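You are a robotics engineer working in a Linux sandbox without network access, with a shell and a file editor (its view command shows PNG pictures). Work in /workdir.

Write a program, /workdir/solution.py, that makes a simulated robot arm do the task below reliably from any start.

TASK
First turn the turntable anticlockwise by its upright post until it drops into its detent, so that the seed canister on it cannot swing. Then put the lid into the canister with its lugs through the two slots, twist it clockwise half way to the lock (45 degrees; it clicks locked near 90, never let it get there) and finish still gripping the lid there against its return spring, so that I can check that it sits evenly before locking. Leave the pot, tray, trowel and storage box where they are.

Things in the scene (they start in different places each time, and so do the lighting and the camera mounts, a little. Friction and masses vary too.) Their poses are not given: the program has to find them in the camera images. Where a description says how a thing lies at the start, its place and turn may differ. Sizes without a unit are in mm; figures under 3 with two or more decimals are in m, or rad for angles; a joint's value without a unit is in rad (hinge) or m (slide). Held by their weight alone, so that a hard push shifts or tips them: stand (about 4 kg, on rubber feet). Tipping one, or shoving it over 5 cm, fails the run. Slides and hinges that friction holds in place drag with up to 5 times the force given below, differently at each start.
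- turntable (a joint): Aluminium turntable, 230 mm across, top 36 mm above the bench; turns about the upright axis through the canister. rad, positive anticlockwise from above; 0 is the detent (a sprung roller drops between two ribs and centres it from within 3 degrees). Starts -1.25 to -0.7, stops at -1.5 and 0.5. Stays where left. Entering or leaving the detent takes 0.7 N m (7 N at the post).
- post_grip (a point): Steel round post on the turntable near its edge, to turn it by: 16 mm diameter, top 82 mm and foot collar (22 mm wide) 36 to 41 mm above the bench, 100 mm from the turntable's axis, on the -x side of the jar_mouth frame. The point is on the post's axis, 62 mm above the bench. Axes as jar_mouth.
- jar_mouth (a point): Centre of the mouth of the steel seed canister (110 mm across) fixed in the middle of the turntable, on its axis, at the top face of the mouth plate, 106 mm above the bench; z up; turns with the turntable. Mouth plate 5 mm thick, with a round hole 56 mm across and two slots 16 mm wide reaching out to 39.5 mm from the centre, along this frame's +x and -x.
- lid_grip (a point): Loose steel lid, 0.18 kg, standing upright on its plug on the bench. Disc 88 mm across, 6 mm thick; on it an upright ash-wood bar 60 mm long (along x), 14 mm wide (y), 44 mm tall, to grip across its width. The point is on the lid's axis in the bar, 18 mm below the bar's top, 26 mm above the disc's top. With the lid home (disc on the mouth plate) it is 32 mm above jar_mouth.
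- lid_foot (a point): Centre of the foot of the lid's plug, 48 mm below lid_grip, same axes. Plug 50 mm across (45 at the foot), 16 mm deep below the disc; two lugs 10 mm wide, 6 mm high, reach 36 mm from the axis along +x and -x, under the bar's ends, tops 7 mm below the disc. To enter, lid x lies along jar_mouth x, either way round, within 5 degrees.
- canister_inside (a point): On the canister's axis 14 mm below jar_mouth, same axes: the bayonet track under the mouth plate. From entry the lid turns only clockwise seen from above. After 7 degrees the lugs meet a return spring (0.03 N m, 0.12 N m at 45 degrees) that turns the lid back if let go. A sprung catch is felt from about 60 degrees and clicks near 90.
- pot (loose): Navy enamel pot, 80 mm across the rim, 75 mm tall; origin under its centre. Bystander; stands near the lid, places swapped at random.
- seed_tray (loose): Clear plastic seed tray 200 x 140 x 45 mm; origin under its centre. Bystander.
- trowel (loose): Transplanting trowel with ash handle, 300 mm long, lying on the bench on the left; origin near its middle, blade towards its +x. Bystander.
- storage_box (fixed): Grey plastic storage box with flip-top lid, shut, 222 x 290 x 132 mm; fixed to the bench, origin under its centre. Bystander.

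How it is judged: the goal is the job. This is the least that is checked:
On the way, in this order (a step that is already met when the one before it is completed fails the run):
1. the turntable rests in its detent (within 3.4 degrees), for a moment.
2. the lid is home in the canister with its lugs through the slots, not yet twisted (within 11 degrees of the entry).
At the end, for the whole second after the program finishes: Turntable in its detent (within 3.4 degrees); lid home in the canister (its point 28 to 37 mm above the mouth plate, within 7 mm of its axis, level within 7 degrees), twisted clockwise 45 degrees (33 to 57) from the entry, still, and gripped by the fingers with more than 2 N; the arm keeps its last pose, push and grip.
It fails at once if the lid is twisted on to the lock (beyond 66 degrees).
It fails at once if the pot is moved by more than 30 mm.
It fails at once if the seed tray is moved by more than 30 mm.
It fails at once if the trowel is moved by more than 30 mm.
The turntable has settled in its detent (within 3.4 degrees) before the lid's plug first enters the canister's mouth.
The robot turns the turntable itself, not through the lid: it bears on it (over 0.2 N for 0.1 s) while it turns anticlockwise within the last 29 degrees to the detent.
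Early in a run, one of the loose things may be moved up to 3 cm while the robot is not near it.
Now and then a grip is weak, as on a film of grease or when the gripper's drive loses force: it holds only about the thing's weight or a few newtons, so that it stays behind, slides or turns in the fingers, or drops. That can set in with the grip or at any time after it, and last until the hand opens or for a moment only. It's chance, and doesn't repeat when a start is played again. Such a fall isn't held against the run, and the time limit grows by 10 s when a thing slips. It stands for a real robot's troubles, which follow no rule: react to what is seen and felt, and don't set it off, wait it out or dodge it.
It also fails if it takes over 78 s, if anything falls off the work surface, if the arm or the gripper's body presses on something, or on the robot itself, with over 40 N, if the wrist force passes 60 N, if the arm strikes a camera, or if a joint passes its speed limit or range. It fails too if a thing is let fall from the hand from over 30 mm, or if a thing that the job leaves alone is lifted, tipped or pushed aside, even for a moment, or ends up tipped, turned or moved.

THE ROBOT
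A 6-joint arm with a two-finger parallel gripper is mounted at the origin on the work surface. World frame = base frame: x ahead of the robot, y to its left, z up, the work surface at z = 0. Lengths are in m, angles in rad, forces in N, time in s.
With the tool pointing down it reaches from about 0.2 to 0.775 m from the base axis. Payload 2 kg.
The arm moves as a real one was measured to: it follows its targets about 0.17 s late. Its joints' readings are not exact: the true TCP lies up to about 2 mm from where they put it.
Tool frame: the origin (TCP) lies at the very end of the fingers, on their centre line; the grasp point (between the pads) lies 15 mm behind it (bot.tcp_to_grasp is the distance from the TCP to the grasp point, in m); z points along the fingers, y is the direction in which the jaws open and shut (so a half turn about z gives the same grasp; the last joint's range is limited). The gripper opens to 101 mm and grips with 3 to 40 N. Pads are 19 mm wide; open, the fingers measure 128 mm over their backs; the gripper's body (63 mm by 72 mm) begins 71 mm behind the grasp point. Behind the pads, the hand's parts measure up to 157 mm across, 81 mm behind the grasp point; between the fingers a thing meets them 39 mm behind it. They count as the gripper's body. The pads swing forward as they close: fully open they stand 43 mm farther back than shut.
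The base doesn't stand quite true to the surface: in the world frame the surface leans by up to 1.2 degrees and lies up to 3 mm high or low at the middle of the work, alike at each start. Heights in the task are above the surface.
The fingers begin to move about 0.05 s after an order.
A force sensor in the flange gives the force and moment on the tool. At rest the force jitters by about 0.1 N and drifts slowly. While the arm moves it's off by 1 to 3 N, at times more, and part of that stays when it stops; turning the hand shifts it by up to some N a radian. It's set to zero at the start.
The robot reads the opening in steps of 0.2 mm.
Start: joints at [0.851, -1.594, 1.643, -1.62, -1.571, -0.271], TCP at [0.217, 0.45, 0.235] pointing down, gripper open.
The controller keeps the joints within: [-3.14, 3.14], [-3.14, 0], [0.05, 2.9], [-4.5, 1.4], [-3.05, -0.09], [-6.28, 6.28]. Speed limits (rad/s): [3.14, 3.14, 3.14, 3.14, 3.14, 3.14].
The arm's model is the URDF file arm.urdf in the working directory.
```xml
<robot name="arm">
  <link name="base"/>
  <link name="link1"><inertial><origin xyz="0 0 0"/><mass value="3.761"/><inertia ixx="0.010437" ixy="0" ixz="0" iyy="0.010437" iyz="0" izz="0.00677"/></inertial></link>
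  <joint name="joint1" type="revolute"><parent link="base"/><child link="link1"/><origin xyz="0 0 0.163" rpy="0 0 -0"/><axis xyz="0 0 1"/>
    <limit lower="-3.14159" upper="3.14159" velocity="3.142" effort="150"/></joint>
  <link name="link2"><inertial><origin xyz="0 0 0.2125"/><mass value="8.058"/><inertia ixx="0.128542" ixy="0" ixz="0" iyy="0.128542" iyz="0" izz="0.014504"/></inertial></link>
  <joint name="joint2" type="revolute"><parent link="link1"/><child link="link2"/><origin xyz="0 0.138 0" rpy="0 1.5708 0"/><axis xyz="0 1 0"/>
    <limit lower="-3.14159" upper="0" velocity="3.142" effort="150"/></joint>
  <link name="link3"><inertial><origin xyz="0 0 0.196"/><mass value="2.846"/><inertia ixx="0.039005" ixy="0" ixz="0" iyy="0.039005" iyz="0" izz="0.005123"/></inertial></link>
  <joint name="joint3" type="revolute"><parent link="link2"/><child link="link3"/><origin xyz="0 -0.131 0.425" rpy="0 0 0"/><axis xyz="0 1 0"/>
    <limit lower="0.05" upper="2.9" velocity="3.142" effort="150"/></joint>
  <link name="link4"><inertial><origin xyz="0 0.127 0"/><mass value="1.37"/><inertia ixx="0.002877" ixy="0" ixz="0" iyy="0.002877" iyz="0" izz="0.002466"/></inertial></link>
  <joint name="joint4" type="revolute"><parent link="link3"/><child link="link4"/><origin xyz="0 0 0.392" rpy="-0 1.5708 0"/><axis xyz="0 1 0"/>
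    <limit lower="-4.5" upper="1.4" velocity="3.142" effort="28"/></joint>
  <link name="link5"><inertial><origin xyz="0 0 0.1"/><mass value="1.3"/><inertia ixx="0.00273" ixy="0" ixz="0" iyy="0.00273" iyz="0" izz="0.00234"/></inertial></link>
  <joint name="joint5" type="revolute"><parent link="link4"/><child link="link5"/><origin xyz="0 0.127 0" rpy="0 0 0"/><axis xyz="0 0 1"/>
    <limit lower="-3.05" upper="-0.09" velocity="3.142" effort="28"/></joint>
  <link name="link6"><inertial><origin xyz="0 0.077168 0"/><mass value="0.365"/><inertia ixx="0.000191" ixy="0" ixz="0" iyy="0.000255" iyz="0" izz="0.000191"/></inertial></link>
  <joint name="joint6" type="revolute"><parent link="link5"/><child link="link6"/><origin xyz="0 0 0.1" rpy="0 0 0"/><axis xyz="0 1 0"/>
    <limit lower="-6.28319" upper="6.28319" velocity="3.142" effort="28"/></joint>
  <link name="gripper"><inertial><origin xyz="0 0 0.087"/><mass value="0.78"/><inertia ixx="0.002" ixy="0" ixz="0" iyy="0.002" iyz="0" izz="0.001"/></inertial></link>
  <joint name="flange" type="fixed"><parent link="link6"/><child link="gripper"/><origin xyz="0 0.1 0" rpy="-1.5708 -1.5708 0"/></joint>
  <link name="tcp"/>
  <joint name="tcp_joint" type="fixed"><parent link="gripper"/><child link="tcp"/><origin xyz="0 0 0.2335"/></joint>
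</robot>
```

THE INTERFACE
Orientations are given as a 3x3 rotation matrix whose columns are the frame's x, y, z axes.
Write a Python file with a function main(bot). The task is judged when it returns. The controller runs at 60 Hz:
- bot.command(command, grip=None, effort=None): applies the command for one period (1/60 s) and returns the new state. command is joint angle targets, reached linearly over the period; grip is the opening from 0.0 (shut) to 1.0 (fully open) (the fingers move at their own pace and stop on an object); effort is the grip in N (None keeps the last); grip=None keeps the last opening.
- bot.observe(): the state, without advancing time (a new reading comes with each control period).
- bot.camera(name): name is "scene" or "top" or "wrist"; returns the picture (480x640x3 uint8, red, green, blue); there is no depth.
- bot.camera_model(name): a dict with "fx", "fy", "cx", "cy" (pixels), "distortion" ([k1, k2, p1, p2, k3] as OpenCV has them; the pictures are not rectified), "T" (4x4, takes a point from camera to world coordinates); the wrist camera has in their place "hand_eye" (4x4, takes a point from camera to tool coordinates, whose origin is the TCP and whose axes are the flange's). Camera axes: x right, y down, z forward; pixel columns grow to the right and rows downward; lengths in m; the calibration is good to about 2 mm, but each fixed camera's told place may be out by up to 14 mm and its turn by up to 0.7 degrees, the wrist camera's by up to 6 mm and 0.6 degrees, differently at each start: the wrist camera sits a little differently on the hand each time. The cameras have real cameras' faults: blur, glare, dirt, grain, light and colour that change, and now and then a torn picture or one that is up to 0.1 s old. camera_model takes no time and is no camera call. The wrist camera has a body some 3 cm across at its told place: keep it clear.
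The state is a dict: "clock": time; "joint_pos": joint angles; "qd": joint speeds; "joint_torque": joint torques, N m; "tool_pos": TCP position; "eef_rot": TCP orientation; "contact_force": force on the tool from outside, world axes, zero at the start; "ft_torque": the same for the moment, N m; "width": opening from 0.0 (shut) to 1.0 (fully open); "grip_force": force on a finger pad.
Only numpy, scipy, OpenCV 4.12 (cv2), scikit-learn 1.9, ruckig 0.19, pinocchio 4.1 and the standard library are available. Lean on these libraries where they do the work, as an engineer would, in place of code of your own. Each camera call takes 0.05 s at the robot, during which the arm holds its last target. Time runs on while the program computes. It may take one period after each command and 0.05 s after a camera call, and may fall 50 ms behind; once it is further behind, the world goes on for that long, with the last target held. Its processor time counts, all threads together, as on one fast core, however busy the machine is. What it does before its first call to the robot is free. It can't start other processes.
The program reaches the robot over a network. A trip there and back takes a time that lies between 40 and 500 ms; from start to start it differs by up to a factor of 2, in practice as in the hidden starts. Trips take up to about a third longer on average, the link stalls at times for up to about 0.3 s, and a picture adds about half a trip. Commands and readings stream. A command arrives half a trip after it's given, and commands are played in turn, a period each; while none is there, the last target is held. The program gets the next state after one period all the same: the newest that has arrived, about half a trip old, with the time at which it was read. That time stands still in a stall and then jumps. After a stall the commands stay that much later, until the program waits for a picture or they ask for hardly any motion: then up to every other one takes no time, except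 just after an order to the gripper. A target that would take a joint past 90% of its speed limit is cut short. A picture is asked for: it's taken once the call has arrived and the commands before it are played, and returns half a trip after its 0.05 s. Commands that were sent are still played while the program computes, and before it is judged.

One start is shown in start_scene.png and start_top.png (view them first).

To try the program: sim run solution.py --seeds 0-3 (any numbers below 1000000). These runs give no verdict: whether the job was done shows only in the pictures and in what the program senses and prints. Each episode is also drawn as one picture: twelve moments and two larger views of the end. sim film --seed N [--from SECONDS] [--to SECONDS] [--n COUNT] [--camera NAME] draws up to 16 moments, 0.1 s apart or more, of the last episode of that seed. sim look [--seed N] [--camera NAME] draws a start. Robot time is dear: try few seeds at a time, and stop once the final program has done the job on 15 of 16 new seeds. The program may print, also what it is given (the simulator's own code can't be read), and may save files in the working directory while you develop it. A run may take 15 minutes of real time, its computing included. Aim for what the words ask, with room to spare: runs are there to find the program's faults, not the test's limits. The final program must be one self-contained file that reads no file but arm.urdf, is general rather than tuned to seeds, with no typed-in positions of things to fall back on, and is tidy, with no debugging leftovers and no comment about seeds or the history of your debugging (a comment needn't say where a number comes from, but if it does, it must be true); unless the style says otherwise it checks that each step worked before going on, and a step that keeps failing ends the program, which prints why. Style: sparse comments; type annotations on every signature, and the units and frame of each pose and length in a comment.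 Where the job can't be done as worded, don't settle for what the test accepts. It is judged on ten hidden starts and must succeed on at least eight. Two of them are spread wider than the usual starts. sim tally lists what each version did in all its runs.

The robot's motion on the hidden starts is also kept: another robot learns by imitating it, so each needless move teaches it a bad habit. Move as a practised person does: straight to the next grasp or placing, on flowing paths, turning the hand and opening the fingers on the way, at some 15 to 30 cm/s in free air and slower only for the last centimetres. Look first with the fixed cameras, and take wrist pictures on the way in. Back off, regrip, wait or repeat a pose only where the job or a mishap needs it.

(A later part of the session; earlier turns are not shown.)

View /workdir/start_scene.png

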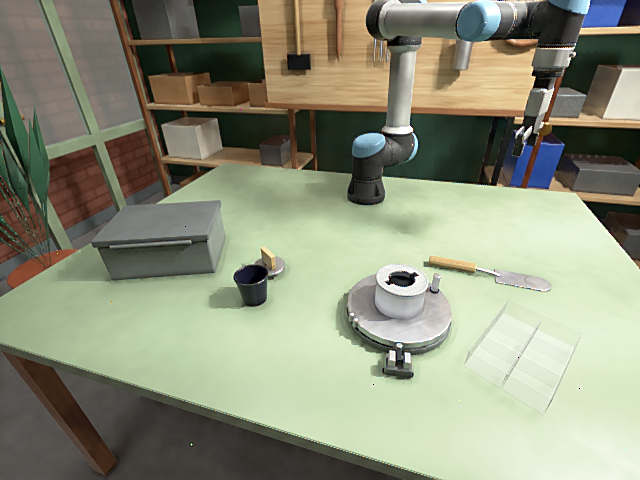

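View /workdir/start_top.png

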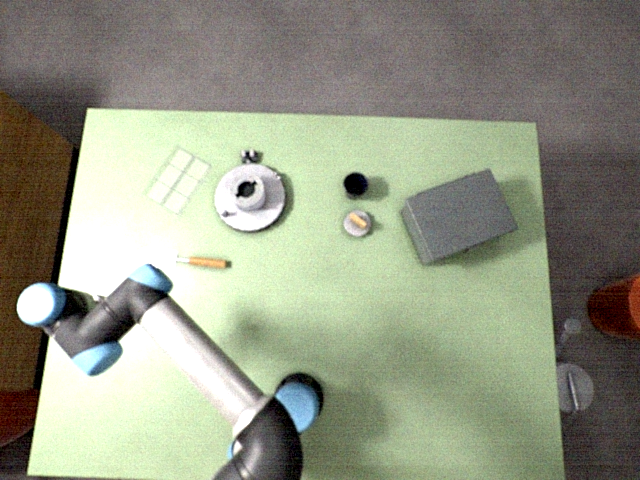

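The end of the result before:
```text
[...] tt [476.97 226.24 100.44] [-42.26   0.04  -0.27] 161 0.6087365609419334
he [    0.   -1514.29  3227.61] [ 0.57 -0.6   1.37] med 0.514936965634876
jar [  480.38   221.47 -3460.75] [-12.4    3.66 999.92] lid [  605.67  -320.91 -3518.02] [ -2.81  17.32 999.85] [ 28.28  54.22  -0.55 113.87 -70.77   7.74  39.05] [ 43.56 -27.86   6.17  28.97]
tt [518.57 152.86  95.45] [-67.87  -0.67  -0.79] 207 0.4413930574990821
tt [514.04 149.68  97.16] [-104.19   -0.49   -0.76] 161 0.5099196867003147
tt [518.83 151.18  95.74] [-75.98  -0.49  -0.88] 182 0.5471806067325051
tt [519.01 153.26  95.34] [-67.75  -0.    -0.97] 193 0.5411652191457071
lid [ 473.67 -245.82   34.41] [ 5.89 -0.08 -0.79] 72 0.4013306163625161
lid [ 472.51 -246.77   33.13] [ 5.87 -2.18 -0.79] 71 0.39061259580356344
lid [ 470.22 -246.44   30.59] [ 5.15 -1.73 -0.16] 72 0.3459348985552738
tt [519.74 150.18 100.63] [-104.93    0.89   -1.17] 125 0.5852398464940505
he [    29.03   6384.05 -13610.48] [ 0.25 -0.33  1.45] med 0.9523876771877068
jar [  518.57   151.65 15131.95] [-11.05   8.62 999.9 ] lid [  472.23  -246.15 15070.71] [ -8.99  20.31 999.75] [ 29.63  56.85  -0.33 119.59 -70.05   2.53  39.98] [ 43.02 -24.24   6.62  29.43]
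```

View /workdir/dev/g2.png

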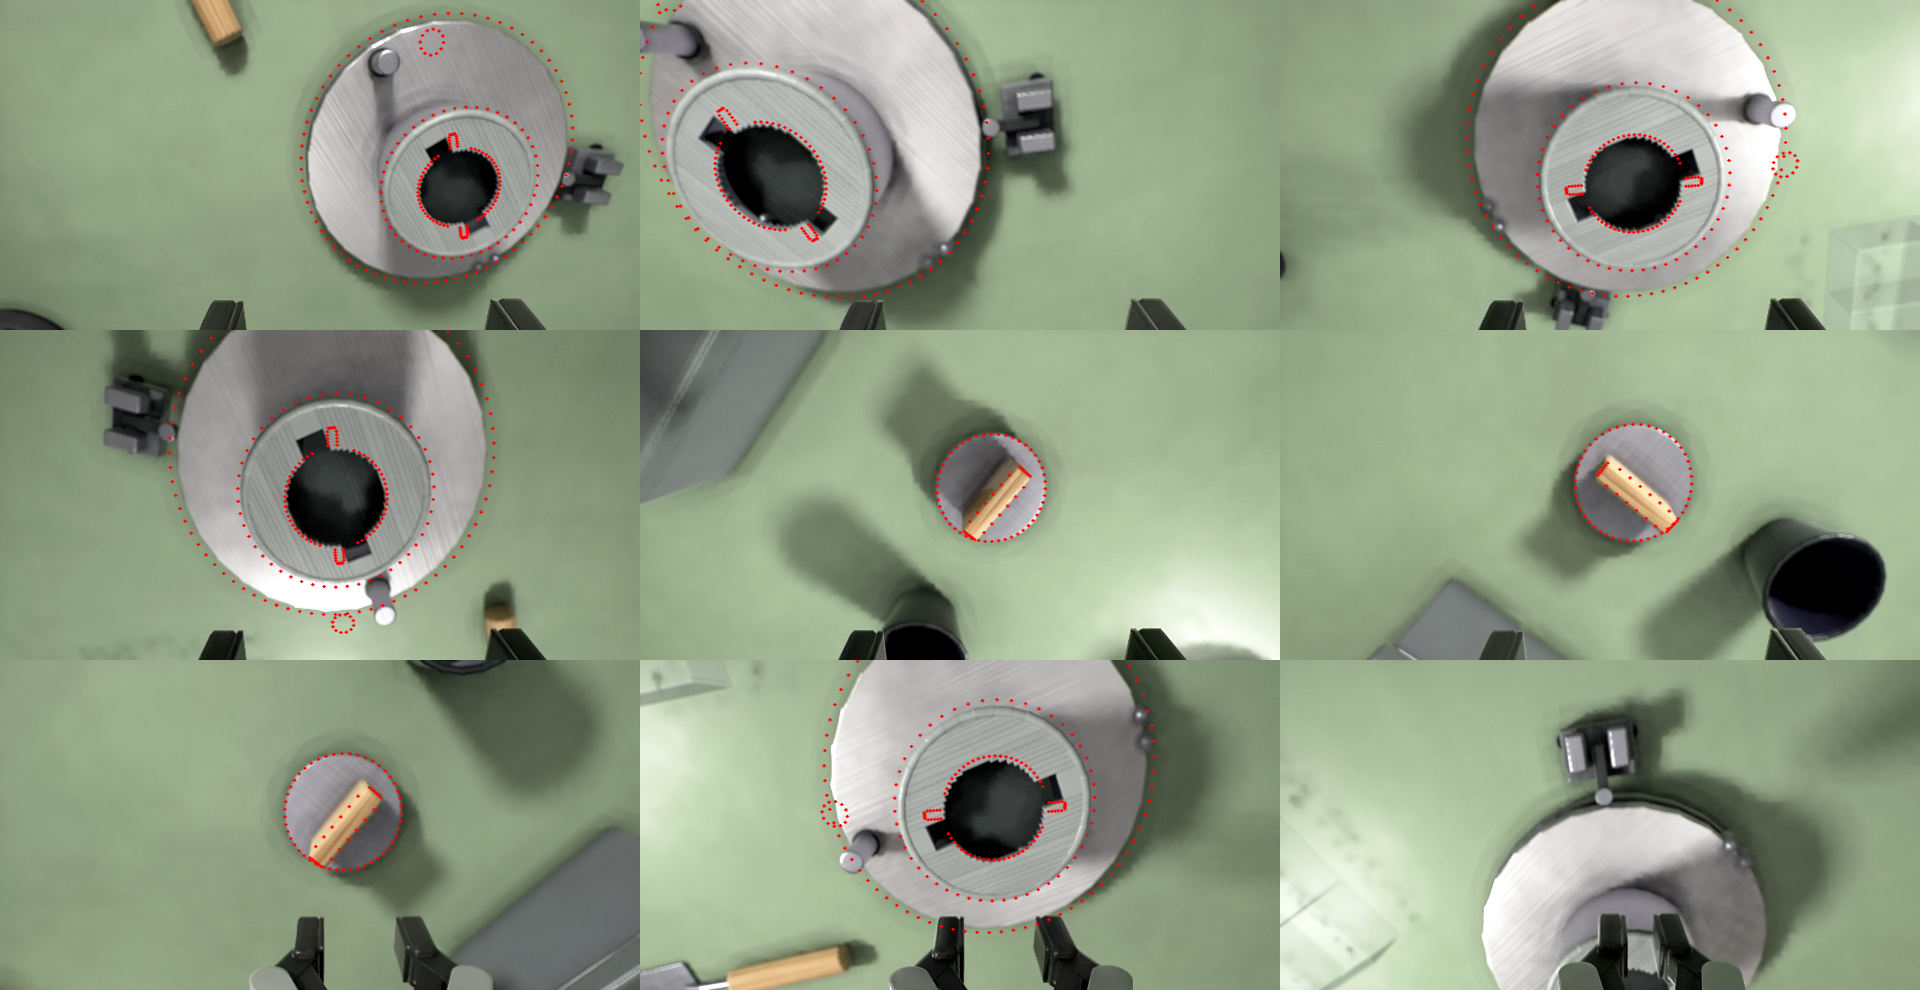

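```bash
cd /workdir; cat >> dev/fit.py <<'E'
def slot_yaw(v,p,ys):
    loc=np.array([(s*r,w,0) for s in(1,-1) for r in(.032,.035,.038) for w in np.linspace(-.007,.007,7)])
    P=np.array([apply(pose(p,y),loc) for y in ys]);return ys[np.argmin(v.colours(P).sum((1,2)))]
BOX=np.array([(x,y,z) for x in(-1,1) for y in(-1,1) for z in(-1,1)],float)
def barc(w=.0065,l=.0295): return BOX*[l,w,.02175]+[0,0,-.00425]
def hull(v,T): 
    i=cv2.convexHull(v.project(apply(T,barc())).astype(np.float32),returnPoints=False).ravel();return np.r_[i,i[0]]
def lidm(g,h):
    r,z,w,l=g
    return np.vstack([circle(r,z,48),poly(barc(w,l)[h],6)])
def lid_yaw(v,p):
    w=woodness(v.img,np.median(v.img[:250],axis=(0,1)));ys=np.arange(-.8,2.34,.03)
    def sc(y):
        m=np.zeros(w.shape,np.uint8);cv2.fillConvexPoly(m,cv2.convexHull(v.project(apply(pose(p,y),barc())).astype(np.int32)),1);return (w[m>0]-.5).sum()
    return max(ys,key=sc)
E
python3 - <<'E'
s=open('dev/ba.py').read()
s=s.replace("ys=a-np.arange(.5,1.5,.02)","ys=[slot_yaw(v,p,a-np.arange(.5,1.5,.02))]")
s=s.replace(";E=lidm(l0)\n",";ys=[lid_yaw(v,p)]\n")
s=s.replace("            w=woodness","            #w=woodness")
s=s.replace("            q,n,ok=search(v,T,E,reach)","            if v.tag=='lid': v.h=hull(v,T);E=lidm(l0,v.h)\n            q,n,ok=search(v,T,E,reach)")
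s=s.replace("lidm(l0+x[25:])","lidm(l0+x[25:],v.h)").replace("x[18:]*1000]","x[18:]*2000,x[:3]*1000]").replace("(8,5,3,2)","(8,8,5,3,3)")
open('dev/ba.py','w').write(s)
E
python3 dev/ba.py 0 1 2
```

View /workdir/dev/g2.png

```text
tt [576.96  35.63 102.68] [-64.14  -0.77  -0.38] 210 0.5532851977527007
tt [572.49  32.68 105.5 ] [-63.87  -0.2   -1.01] 155 0.5248736792038053
tt [580.31  38.76 104.19] [-64.02  -0.73  -0.6 ] 182 0.4361259446733975
tt [575.86  42.61 103.74] [-63.98   0.22  -1.17] 196 0.617063249619295
lid [ 478.92 -292.52   42.17] [74.31 -1.23 -0.78] 83 0.5036681243519217
lid [ 479.85 -298.52   39.43] [75.44 -2.33 -0.62] 84 0.4392500051950946
lid [ 472.33 -299.39   38.72] [72.03 -0.88 -0.93] 83 0.49725764694398694
tt [572.26  38.07 104.95] [-64.11   0.33  -0.53] 168 0.538326840989722
he [-0.23 -2.92 -0.26] [ 0.25 -0.19  1.28] med 0.5241848408168744
jar [576.25  38.52 105.54] [-13.57   4.65 999.9 ] lid [ 476.17 -295.76   44.1 ] [ -6.28  24.13 999.69] [ 28.25  54.62  -1.19 114.3  -70.78   7.81  39.1 ] [ 43.3  -26.48   6.21  29.42]
tt [477.09 219.88 102.18] [-42.2   -0.38  -0.56] 210 0.4915203557846535
tt [476.3  213.87 103.26] [-41.99  -0.89  -1.01] 176 0.536844504280301
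tt [484.24 216.31 101.28] [-42.16  -0.2   -0.85] 197 0.5251280654503085
tt [485.92 224.88 101.81] [-42.19   0.52  -0.85] 189 0.485386506541513
lid [ 613.07 -321.5    43.19] [43.48 -2.19  0.61] 84 0.5222202454956346
lid [ 605.55 -327.43   43.52] [43.56 -1.25 -1.01] 83 0.33255544845027635
lid [ 599.47 -321.06   43.93] [44.08 -0.18 -1.96] 75 0.3513663420616971
tt [477.07 226.32 100.3 ] [-42.11  -0.03  -0.26] 172 0.6835942031968851
he [ 6.57 -0.6  -0.19] [ 0.52 -0.57  1.31] med 0.5363753474133679
jar [480.37 221.54 104.65] [-12.57   4.92 999.91] lid [ 605.42 -320.72   47.05] [ -8.31  21.56 999.73] [ 28.21  54.2   -0.5  113.73 -70.67   7.73  39.01] [ 43.44 -26.89   6.57  29.44]
tt [518.58 152.89  95.32] [-67.88  -0.76  -0.74] 210 0.4832511574595613
tt [514.06 149.33  97.11] [-67.75  -0.22  -0.82] 181 0.5345312704069617
tt [518.97 151.15  95.62] [-67.76  -0.49  -0.82] 197 0.37407834386576105
tt [519.02 153.24  95.55] [-67.75  -0.07  -0.99] 193 0.5712773904654217
lid [ 473.43 -245.59   34.05] [ 7.17 -0.05 -0.79] 84 0.45120468600826413
lid [ 472.98 -247.04   31.88] [ 4.18 -2.24  0.18] 83 0.4346154812002434
lid [ 469.81 -246.6    30.43] [ 7.86 -1.76 -0.79] 84 0.3537569624450537
tt [516.96 153.18  96.37] [-67.59  -0.24  -0.94] 182 0.4770372123475496
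he [ 2.16 -0.1  -0.05] [ 0.11 -0.5   1.36] med 0.5214541127633459
jar [517.82 151.93  98.96] [-14.49   5.85 999.88] lid [ 472.11 -245.73   38.21] [ -5.52  21.59 999.75] [ 28.25  54.34  -0.41 113.64 -69.45   7.8   39.08] [ 43.15 -25.79   6.12  29.28]
```

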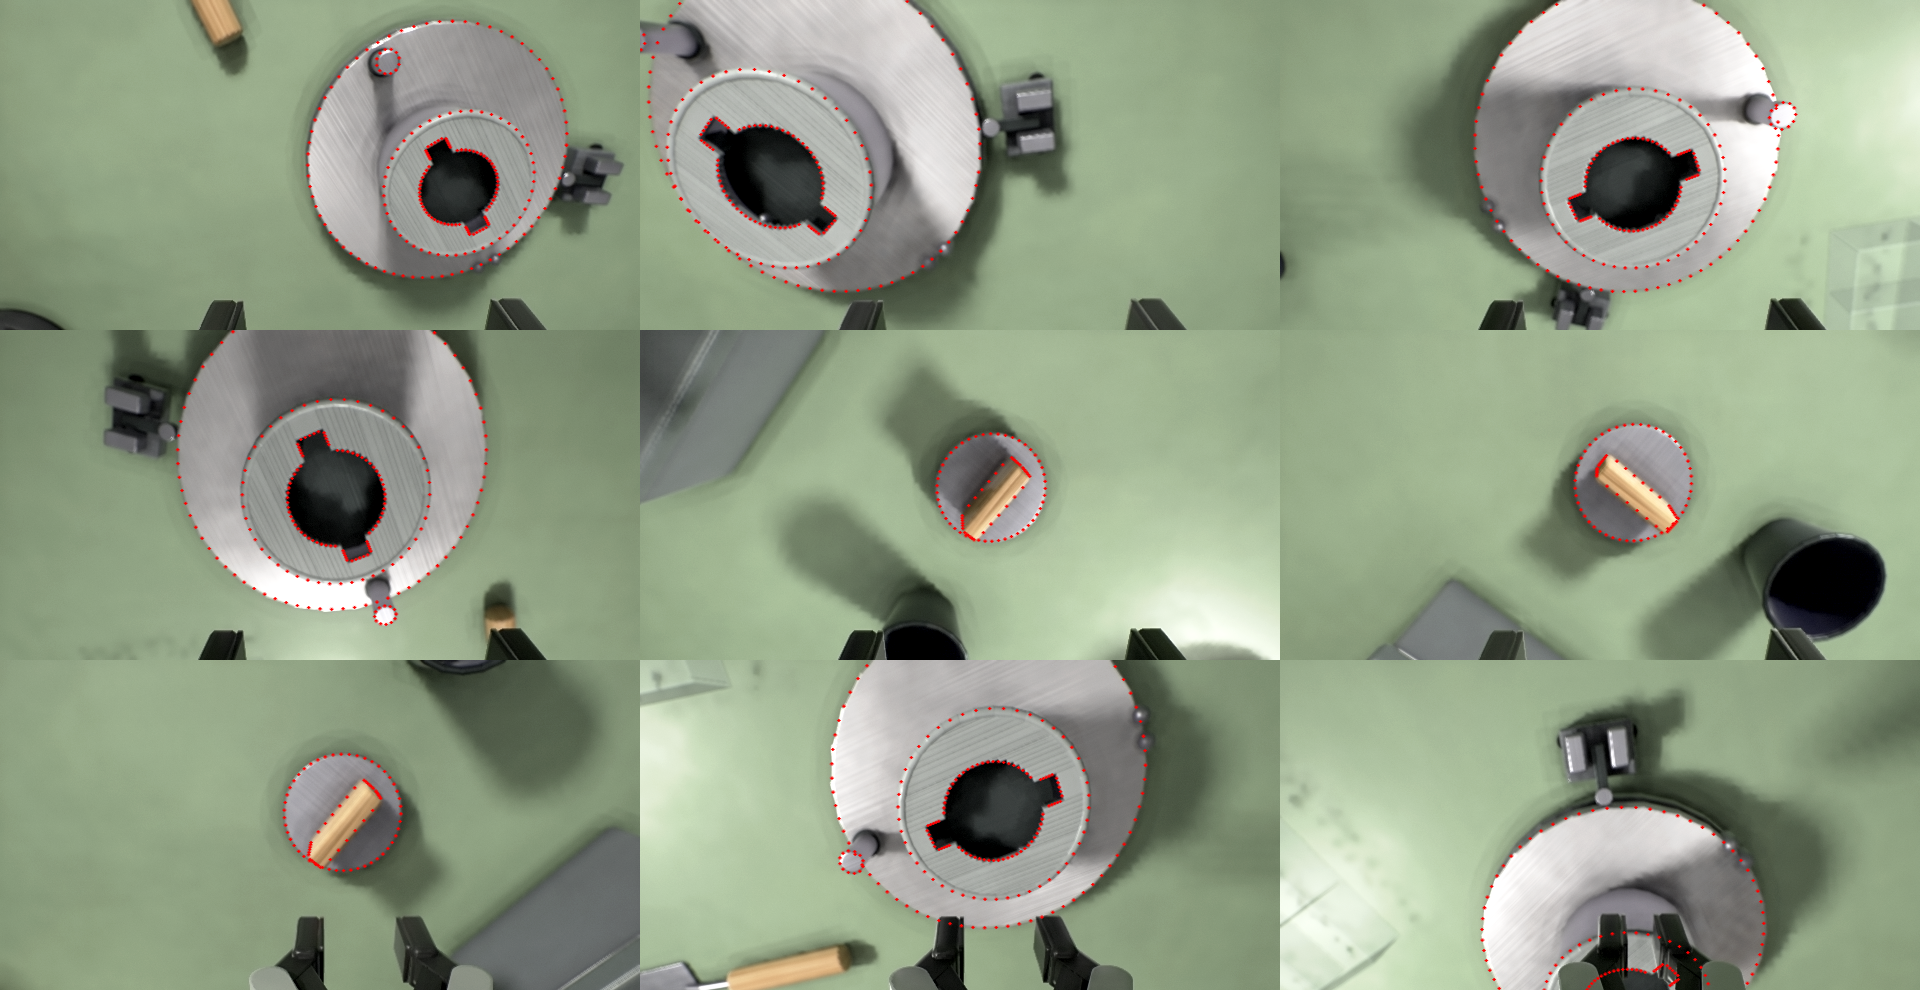

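```bash
cd /workdir; cat > dev/v3.py <<'E'
from fit import *
import pickle
d=pickle.load(open('dev/p1_2.pkl','rb'));he,TJ,TL=pickle.load(open('dev/ba_2.pkl','rb'))
im=cv2.resize(d['pics'][0][1][280:480,90:640],None,fx=3.5,fy=3.5,interpolation=cv2.INTER_CUBIC)
for x in range(100,640,20):
    X=int((x-90+.5)*3.5);cv2.line(im,(X,0),(X,12),(255,0,0));cv2.putText(im,str(x),(X-12,25),0,.4,(255,0,0))
    for y in range(300,480,20): cv2.circle(im,(X,int((y-280+.5)*3.5)),1,(255,0,0),-1)
for y in range(300,480,20): cv2.putText(im,str(y),(0,int((y-280+.5)*3.5)+4),0,.4,(255,0,0))
rows=[];a=d['coarse'][2]
F=TJ@pose(yaw=a-np.arctan2(TJ[1,0],TJ[0,0]))
for z in(.042,.052):
  r=[]
  for i in(1,2,4,9):
    _,img,s=d['pics'][i];v=View(img,d['wm'],tool(s)@d['wm']['hand_eye']@delta(he))
    G=grid((.1,-.048),(.196,.048),.0002)+(z-.106)*UP;o=v.colours(apply(F,G)).astype(np.uint8)[:480,:480].copy()
    for x in range(0,480,50):
        for y in range(40,480,50):cv2.circle(o,(x,y),1,(255,0,0),-1)
    r.append(o)
  rows.append(np.hstack(r))
cv2.imwrite('dev/v.png',np.vstack([im[:,:1920]]+rows)[...,::-1])
E
python3 dev/v3.py
```

View /workdir/dev/v.png

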